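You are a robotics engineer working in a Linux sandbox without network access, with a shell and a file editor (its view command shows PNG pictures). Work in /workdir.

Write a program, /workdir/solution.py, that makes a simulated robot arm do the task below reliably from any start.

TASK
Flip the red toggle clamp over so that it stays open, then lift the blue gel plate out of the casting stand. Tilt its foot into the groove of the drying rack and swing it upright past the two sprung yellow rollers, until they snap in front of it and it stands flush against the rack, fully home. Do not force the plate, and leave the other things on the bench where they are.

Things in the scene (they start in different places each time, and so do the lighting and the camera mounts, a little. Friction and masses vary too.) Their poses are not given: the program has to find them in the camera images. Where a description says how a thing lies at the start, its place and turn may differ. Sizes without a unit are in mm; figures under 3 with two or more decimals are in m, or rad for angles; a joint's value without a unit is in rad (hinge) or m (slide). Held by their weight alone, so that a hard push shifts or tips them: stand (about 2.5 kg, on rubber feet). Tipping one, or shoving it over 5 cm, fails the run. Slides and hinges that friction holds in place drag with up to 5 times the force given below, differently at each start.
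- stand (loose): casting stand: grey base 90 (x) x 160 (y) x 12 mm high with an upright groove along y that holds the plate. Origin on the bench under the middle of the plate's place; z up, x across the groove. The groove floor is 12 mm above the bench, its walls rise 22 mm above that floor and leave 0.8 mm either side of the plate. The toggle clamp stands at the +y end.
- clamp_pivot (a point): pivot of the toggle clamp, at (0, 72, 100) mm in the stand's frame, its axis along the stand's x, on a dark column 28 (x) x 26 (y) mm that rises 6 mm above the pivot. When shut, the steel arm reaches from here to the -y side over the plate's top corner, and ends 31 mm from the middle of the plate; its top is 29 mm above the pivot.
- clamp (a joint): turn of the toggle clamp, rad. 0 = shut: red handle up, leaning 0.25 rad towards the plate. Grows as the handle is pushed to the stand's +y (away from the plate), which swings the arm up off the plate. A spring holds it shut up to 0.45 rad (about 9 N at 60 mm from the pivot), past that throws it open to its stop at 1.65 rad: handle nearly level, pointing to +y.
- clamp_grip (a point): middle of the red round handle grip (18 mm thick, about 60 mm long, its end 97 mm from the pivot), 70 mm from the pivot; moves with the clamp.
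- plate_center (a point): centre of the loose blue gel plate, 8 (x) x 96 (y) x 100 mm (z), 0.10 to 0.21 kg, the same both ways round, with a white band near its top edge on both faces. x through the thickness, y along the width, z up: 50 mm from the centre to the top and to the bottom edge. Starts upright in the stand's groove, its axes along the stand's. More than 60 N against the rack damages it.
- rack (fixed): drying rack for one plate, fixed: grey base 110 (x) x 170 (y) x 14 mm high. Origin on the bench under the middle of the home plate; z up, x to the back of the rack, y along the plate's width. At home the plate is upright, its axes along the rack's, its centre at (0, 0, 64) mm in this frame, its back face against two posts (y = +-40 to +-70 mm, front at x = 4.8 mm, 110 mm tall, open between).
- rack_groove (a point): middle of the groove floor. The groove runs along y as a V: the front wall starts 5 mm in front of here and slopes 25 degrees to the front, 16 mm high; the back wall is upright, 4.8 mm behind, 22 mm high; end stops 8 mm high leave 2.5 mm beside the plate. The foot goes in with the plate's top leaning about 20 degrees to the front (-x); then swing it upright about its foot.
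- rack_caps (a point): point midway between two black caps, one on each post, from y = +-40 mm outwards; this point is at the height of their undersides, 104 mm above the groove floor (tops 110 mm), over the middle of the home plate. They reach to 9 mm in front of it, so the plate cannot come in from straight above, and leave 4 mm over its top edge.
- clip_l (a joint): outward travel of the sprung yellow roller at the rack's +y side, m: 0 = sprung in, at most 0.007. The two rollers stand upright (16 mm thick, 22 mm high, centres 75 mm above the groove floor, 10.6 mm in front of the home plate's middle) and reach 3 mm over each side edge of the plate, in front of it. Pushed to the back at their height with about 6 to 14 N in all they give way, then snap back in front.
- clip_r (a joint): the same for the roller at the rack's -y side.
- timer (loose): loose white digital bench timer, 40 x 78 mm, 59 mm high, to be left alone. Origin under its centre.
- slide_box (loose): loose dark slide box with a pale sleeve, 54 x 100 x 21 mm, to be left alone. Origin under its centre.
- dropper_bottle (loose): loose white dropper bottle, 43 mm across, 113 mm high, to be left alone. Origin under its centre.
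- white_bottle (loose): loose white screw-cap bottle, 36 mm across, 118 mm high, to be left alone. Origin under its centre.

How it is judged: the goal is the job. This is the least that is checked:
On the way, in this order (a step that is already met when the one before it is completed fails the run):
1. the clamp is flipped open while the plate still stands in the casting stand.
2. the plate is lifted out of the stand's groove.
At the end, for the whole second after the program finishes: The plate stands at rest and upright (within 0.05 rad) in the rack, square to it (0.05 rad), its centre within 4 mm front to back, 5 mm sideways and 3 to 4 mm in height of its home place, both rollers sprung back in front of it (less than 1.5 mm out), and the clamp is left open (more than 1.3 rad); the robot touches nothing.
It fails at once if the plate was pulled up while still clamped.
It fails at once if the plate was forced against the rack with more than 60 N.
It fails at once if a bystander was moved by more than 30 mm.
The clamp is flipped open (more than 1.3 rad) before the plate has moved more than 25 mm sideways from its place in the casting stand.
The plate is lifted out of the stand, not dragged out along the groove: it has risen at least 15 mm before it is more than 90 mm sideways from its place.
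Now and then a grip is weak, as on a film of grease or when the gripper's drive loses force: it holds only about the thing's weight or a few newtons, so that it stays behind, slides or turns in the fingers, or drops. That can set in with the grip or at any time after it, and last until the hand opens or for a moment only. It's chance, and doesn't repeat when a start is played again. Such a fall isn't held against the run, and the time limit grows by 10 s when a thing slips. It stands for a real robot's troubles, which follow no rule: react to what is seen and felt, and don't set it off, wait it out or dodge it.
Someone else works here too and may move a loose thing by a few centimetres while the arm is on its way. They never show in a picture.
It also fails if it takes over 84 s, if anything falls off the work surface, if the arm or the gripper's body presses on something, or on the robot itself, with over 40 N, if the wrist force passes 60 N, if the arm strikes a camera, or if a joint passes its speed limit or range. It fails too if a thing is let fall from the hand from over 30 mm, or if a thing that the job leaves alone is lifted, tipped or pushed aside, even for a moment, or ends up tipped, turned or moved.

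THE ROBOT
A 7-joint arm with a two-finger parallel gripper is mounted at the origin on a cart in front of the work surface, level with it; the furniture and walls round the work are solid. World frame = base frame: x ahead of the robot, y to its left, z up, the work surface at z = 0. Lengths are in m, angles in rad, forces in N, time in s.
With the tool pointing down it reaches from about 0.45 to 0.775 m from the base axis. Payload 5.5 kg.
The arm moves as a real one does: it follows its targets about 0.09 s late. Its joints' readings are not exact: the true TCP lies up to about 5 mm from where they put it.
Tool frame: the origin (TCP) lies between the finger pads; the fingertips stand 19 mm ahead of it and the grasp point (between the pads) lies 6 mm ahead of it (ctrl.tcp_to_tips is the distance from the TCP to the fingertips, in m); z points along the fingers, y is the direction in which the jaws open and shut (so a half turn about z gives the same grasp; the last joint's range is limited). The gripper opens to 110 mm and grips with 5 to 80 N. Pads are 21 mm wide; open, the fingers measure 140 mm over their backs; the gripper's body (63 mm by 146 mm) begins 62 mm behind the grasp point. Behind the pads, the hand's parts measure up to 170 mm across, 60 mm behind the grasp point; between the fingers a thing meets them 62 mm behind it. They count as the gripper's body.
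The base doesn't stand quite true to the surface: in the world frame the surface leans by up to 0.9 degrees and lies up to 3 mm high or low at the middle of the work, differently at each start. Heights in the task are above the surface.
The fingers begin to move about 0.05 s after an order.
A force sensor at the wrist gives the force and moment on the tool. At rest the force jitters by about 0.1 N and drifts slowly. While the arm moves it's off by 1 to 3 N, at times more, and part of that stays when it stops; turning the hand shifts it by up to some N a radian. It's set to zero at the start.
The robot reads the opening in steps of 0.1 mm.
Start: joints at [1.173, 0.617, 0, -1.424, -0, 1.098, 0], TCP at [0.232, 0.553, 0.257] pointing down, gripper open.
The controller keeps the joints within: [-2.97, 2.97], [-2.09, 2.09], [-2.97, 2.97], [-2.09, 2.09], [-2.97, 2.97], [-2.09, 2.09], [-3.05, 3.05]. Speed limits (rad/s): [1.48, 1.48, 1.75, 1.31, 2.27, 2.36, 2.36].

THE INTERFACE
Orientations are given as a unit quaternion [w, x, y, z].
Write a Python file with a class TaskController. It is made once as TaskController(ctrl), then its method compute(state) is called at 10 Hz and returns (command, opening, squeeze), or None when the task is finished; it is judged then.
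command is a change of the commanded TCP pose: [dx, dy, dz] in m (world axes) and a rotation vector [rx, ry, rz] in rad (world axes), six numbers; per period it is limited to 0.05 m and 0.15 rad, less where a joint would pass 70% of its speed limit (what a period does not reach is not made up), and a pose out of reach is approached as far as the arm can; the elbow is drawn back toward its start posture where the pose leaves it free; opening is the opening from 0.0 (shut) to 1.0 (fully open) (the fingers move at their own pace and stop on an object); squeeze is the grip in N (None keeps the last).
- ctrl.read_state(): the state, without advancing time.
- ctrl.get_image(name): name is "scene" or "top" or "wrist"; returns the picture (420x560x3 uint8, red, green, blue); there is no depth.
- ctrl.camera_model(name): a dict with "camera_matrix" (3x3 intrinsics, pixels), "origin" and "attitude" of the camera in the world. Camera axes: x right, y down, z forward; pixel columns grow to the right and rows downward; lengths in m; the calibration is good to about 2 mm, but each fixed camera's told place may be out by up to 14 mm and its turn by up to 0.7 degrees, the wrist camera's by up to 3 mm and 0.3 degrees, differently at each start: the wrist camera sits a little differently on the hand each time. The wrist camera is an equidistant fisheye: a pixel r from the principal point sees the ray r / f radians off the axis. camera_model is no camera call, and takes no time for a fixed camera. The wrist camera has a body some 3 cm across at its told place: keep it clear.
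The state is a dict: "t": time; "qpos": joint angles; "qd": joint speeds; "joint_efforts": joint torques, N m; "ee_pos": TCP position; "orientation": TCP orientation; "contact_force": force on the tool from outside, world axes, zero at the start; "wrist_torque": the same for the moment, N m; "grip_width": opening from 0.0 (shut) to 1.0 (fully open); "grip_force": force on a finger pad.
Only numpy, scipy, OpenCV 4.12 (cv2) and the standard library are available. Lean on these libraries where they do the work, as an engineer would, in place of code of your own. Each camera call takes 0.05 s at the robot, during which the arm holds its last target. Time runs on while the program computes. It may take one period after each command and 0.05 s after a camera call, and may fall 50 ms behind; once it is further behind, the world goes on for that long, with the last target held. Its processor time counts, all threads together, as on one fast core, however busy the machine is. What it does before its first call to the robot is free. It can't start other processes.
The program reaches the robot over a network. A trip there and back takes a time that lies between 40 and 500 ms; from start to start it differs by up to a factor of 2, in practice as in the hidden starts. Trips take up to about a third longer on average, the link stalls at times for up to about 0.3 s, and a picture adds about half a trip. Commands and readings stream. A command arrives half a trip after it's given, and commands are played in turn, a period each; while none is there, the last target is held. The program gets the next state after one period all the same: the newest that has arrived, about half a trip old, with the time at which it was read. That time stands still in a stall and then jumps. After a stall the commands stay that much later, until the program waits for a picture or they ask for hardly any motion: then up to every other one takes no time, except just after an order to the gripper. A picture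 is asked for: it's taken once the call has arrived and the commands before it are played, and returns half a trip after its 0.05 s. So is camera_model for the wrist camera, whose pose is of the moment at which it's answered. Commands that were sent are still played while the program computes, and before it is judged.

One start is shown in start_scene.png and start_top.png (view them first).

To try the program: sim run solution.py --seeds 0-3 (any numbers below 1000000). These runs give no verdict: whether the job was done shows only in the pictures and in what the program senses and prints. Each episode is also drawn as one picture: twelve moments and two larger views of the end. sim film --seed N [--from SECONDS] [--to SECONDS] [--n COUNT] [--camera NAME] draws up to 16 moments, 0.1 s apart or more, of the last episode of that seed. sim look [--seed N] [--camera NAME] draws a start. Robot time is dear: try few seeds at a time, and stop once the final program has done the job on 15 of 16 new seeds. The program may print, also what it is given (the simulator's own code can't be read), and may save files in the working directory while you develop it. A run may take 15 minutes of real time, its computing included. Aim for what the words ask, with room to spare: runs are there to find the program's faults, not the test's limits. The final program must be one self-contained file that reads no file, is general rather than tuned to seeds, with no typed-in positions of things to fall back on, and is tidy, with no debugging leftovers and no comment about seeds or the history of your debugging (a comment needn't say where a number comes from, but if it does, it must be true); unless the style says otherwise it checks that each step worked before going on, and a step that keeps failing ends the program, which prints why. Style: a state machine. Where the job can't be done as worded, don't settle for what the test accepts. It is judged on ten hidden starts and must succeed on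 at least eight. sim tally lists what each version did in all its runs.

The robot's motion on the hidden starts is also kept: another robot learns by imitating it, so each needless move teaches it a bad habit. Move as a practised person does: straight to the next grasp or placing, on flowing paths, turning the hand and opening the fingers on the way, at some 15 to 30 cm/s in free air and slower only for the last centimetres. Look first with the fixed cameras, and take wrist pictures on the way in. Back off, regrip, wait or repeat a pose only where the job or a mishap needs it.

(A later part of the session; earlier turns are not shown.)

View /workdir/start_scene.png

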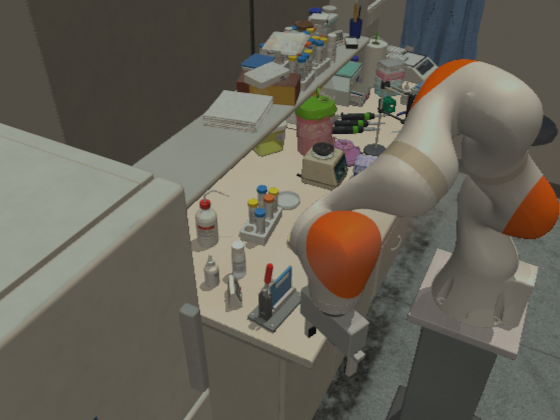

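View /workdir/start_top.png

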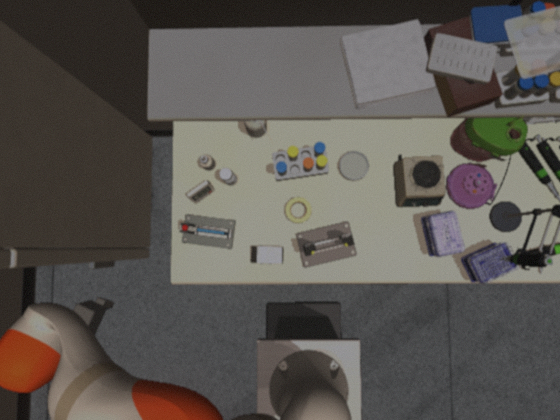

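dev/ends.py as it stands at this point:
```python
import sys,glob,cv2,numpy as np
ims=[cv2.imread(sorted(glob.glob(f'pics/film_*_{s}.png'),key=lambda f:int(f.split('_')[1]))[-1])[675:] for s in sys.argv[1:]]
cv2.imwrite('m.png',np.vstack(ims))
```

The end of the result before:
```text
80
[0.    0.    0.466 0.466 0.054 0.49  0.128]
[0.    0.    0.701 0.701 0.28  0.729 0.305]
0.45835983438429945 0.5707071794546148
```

```bash
cd /workdir && sim run solution.py --seeds 110 && sim run solution.py --seeds 200-203 && python3 dev/ends.py 200 201 202 203
```

View /workdir/m.png

```text
seed 110: ran (21.17 s, 0.57 s of it while the program computed)
  peaks (forces smoothed over 0.04 s; joint_speed as a share of its limit): {'wrist_N': 13.28, 'joint_speed': 0.7}
  printed:
    Done: the plate is home and the clamp is open.
seed 110 drawn, picture: /workdir/pics/film_61_110.png
1 run
seed 200: ran (19.83 s, 0.64 s of it while the program computed)
  peaks (forces smoothed over 0.04 s; joint_speed as a share of its limit): {'wrist_N': 14.38, 'joint_speed': 0.7}
  printed:
    Done: the plate is home and the clamp is open.
seed 201: ran (19.65 s, 0.55 s of it while the program computed)
  peaks (forces smoothed over 0.04 s; joint_speed as a share of its limit): {'wrist_N': 13.26, 'joint_speed': 0.61}
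  printed:
    Done: the plate is home and the clamp is open.
seed 202: ran (18.94 s, 0.56 s of it while the program computed)
  peaks (forces smoothed over 0.04 s; joint_speed as a share of its limit): {'wrist_N': 14.95, 'joint_speed': 0.41}
  printed:
    Done: the plate is home and the clamp is open.
seed 203: ran (22.26 s, 0.57 s of it while the program computed)
  peaks (forces smoothed over 0.04 s; joint_speed as a share of its limit): {'wrist_N': 14.9, 'joint_speed': 0.43}
  printed:
    t = 9.1 s: the grip lost its force
    Done: the plate is home and the clamp is open.
seed 200 drawn, picture: /workdir/pics/film_65_200.png
seed 201 drawn, picture: /workdir/pics/film_65_201.png
seed 202 drawn, picture: /workdir/pics/film_65_202.png
seed 203 drawn, picture: /workdir/pics/film_65_203.png
4 run
```

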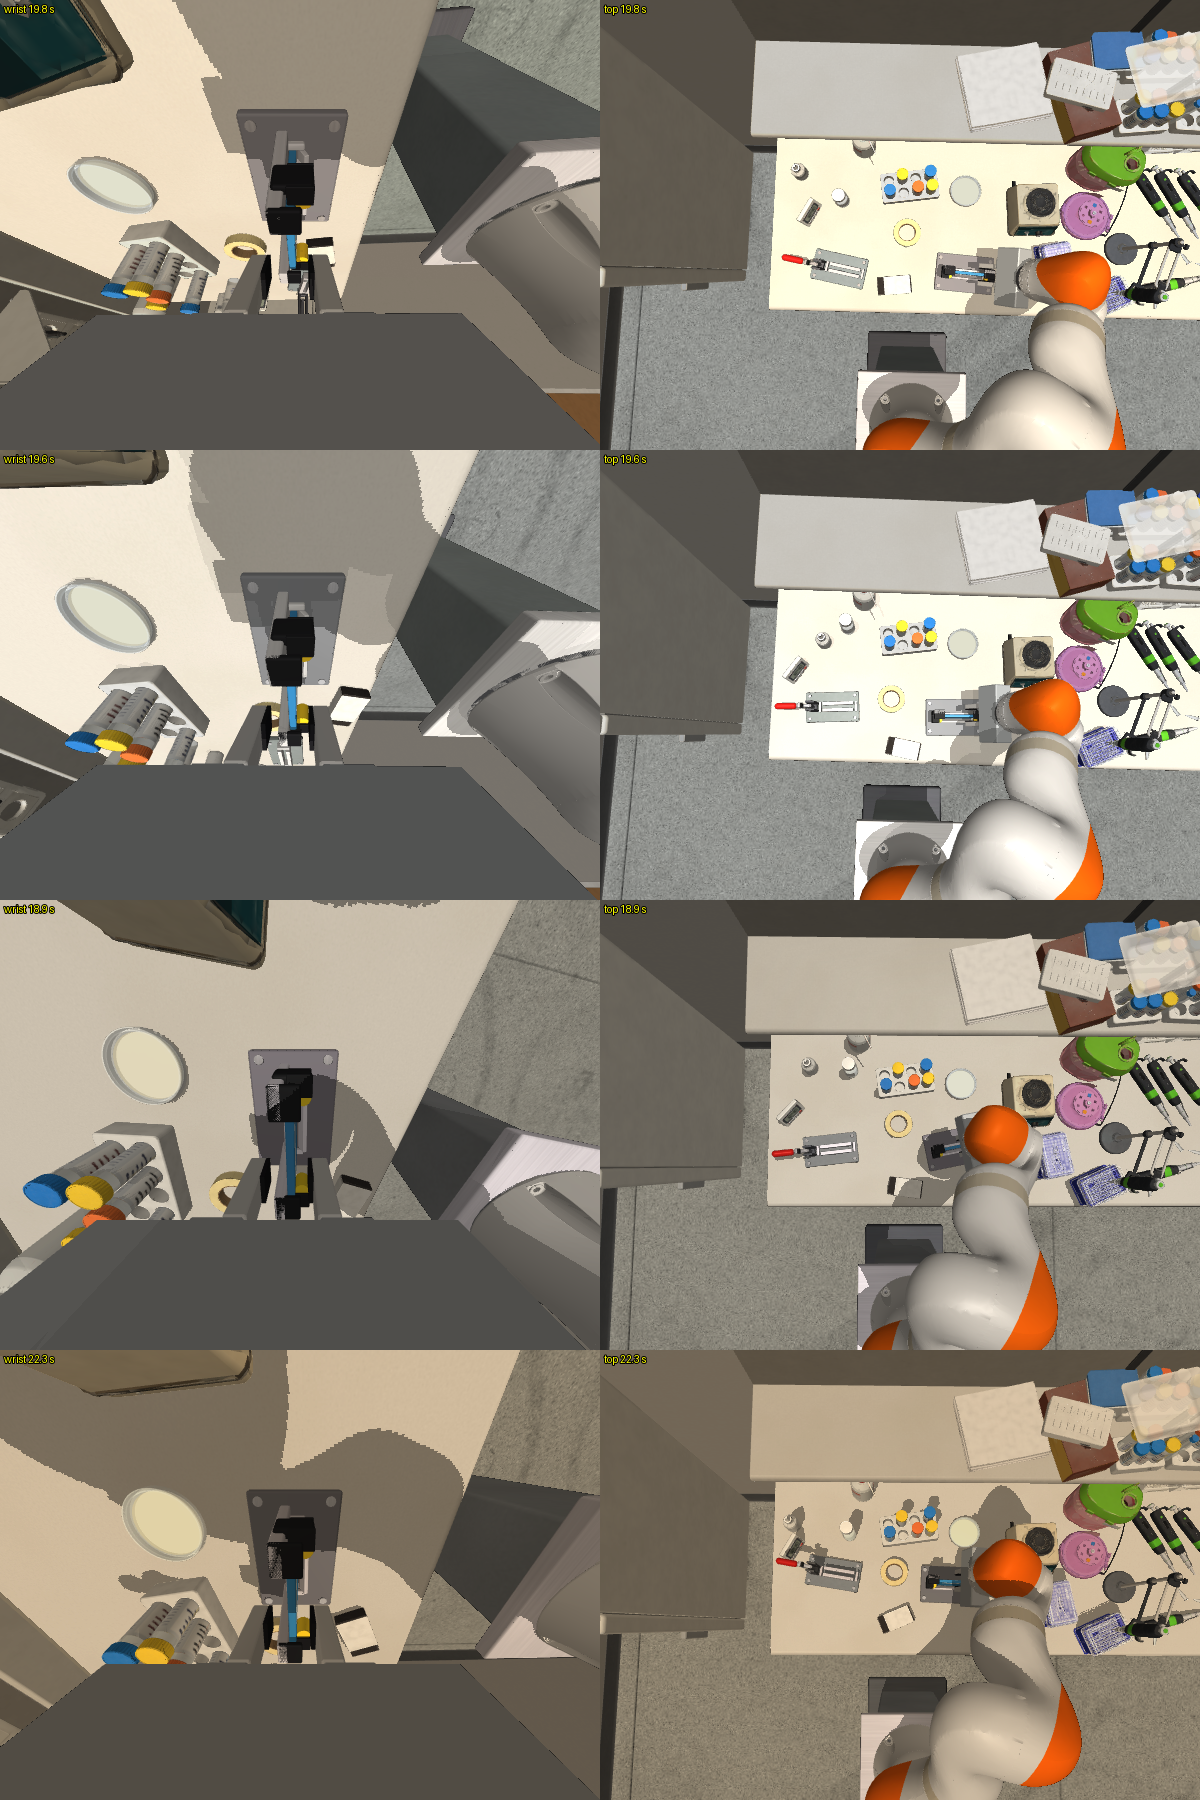

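```bash
cd /workdir && sim run solution.py --seeds 204-207 && python3 dev/ends.py 204 205 206 207
```

View /workdir/m.png

```text
seed 204: ran (20.32 s, 0.59 s of it while the program computed)
  peaks (forces smoothed over 0.04 s; joint_speed as a share of its limit): {'wrist_N': 14.97, 'joint_speed': 0.56}
  printed:
    Done: the plate is home and the clamp is open.
seed 205: ran (19.87 s, 0.57 s of it while the program computed)
  peaks (forces smoothed over 0.04 s; joint_speed as a share of its limit): {'wrist_N': 13.91, 'joint_speed': 0.62}
  printed:
    Done: the plate is home and the clamp is open.
seed 206: ran (20.24 s, 0.6 s of it while the program computed)
  peaks (forces smoothed over 0.04 s; joint_speed as a share of its limit): {'wrist_N': 11.23, 'joint_speed': 0.57}
  printed:
    t = 14.6 s: the foot touched early
    Done: the plate is home and the clamp is open.
seed 207: ran (19.62 s, 0.58 s of it while the program computed)
  peaks (forces smoothed over 0.04 s; joint_speed as a share of its limit): {'wrist_N': 14.09, 'joint_speed': 0.61}
  printed:
    Done: the plate is home and the clamp is open.
seed 204 drawn, picture: /workdir/pics/film_69_204.png
seed 205 drawn, picture: /workdir/pics/film_69_205.png
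seed 206 drawn, picture: /workdir/pics/film_69_206.png
seed 207 drawn, picture: /workdir/pics/film_69_207.png
4 run
```

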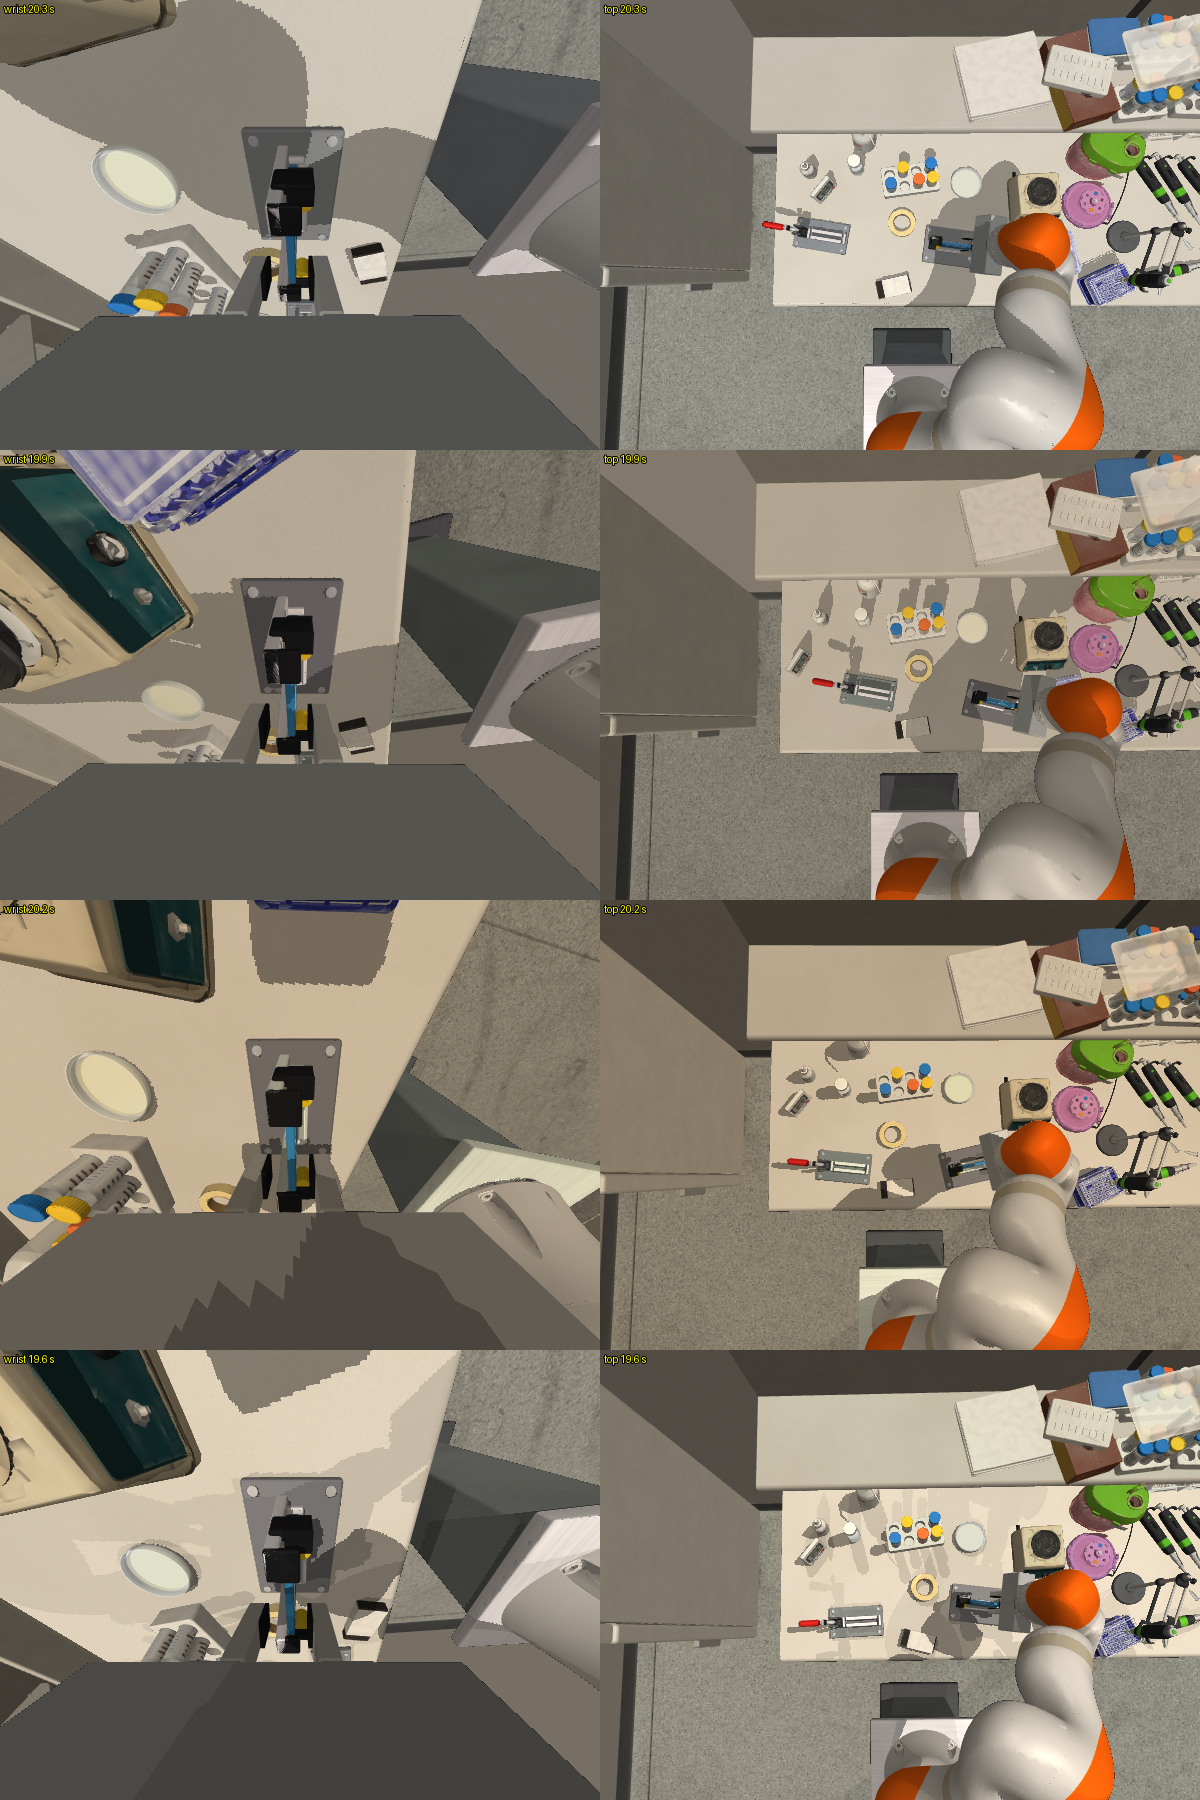

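```bash
cd /workdir && sim run solution.py --seeds 208-211 && python3 dev/ends.py 208 209 210 211
```

View /workdir/m.png

```text
seed 208: ran (20.18 s, 0.53 s of it while the program computed)
  peaks (forces smoothed over 0.04 s; joint_speed as a share of its limit): {'wrist_N': 14.31, 'joint_speed': 0.6}
  printed:
    Done: the plate is home and the clamp is open.
seed 209: ran (20.07 s, 0.57 s of it while the program computed)
  peaks (forces smoothed over 0.04 s; joint_speed as a share of its limit): {'wrist_N': 13.16, 'joint_speed': 0.4}
  printed:
    Done: the plate is home and the clamp is open.
seed 210: ran (20.2 s, 0.62 s of it while the program computed)
  peaks (forces smoothed over 0.04 s; joint_speed as a share of its limit): {'wrist_N': 12.6, 'joint_speed': 0.48}
  printed:
    Done: the plate is home and the clamp is open.
seed 211: ran (21.24 s, 0.64 s of it while the program computed)
  peaks (forces smoothed over 0.04 s; joint_speed as a share of its limit): {'wrist_N': 10.93, 'joint_speed': 0.48}
  printed:
    t = 15.6 s: the foot touched early
    Done: the plate is home and the clamp is open.
seed 208 drawn, picture: /workdir/pics/film_73_208.png
seed 209 drawn, picture: /workdir/pics/film_73_209.png
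seed 210 drawn, picture: /workdir/pics/film_73_210.png
seed 211 drawn, picture: /workdir/pics/film_73_211.png
4 run
```

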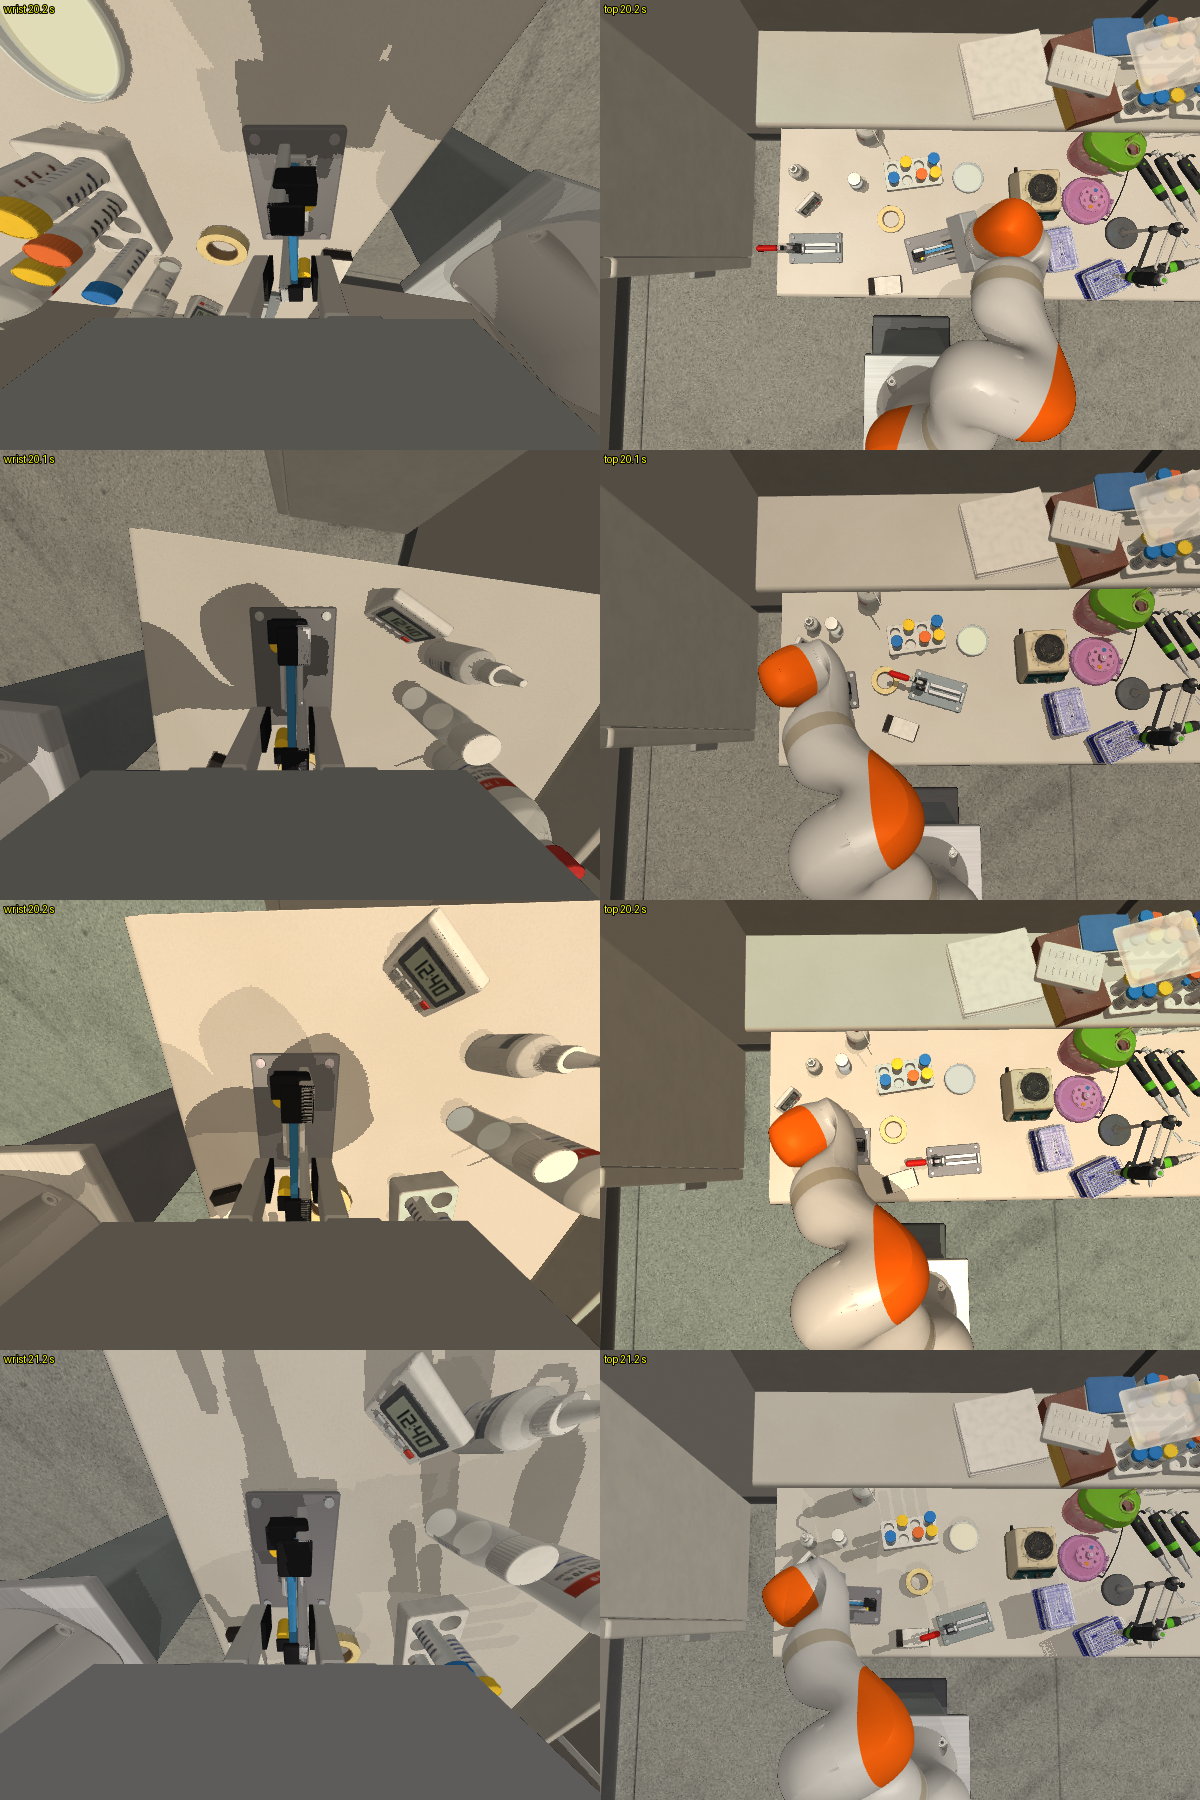

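```bash
cd /workdir && sim run solution.py --seeds 212-215 && python3 dev/ends.py 212 213 214 215; sim tally | tail -5
```

View /workdir/m.png

```text
seed 212: ran (21.31 s, 0.64 s of it while the program computed)
  peaks (forces smoothed over 0.04 s; joint_speed as a share of its limit): {'wrist_N': 12.72, 'joint_speed': 0.63}
  printed:
    Done: the plate is home and the clamp is open.
seed 213: ran (20.54 s, 0.54 s of it while the program computed)
  peaks (forces smoothed over 0.04 s; joint_speed as a share of its limit): {'wrist_N': 13.72, 'joint_speed': 0.44}
  printed:
    Done: the plate is home and the clamp is open.
seed 214: ran (18.65 s, 0.59 s of it while the program computed)
  peaks (forces smoothed over 0.04 s; joint_speed as a share of its limit): {'wrist_N': 14.93, 'joint_speed': 0.46}
  printed:
    Done: the plate is home and the clamp is open.
seed 215: ran (20.01 s, 0.51 s of it while the program computed)
  peaks (forces smoothed over 0.04 s; joint_speed as a share of its limit): {'wrist_N': 12.96, 'joint_speed': 0.58}
  printed:
    Done: the plate is home and the clamp is open.
seed 212 drawn, picture: /workdir/pics/film_77_212.png
seed 213 drawn, picture: /workdir/pics/film_77_213.png
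seed 214 drawn, picture: /workdir/pics/film_77_214.png
seed 215 drawn, picture: /workdir/pics/film_77_215.png
4 run
version 9, dev/fe.py: 1 runs, on seeds 15; peak wrist force 13 N, highest fall 4 mm, largest shift of a thing to be left alone 0 mm
version 10, dev/fd.py: 4 runs, on seeds 20-23; peak wrist force 12 N, highest fall 122 mm, largest shift of a thing to be left alone 0 mm
version 11, dev/fg.py: 1 runs, on seeds 19; peak wrist force 11 N, highest fall 0 mm, largest shift of a thing to be left alone 0 mm
version 12, solution.py: 12 runs, on seeds 100-111; peak wrist force 15 N, highest fall 0 mm, largest shift of a thing to be left alone 0 mm
version 13, solution.py as it stands: 17 runs, on seeds 110,200-215; peak wrist force 15 N, highest fall 0 mm, largest shift of a thing to be left alone 0 mm
```

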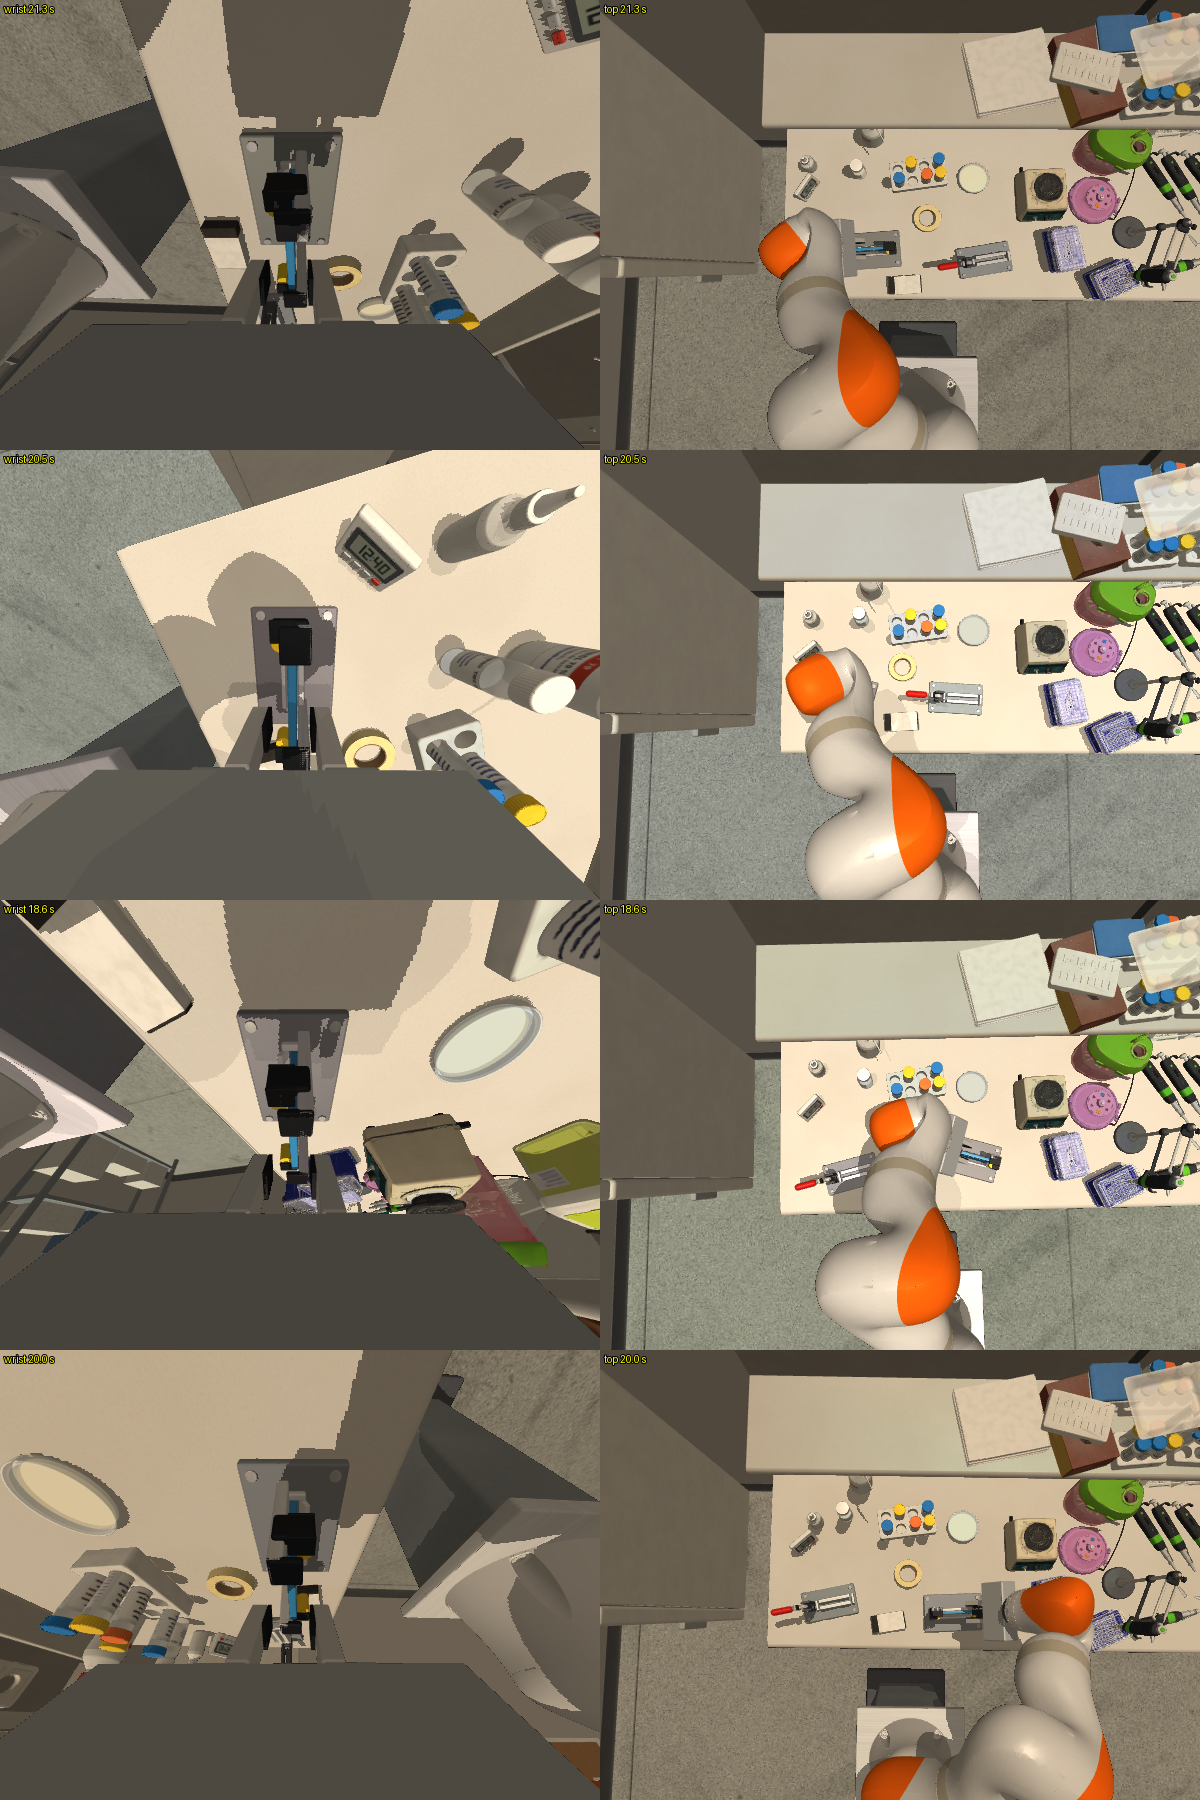

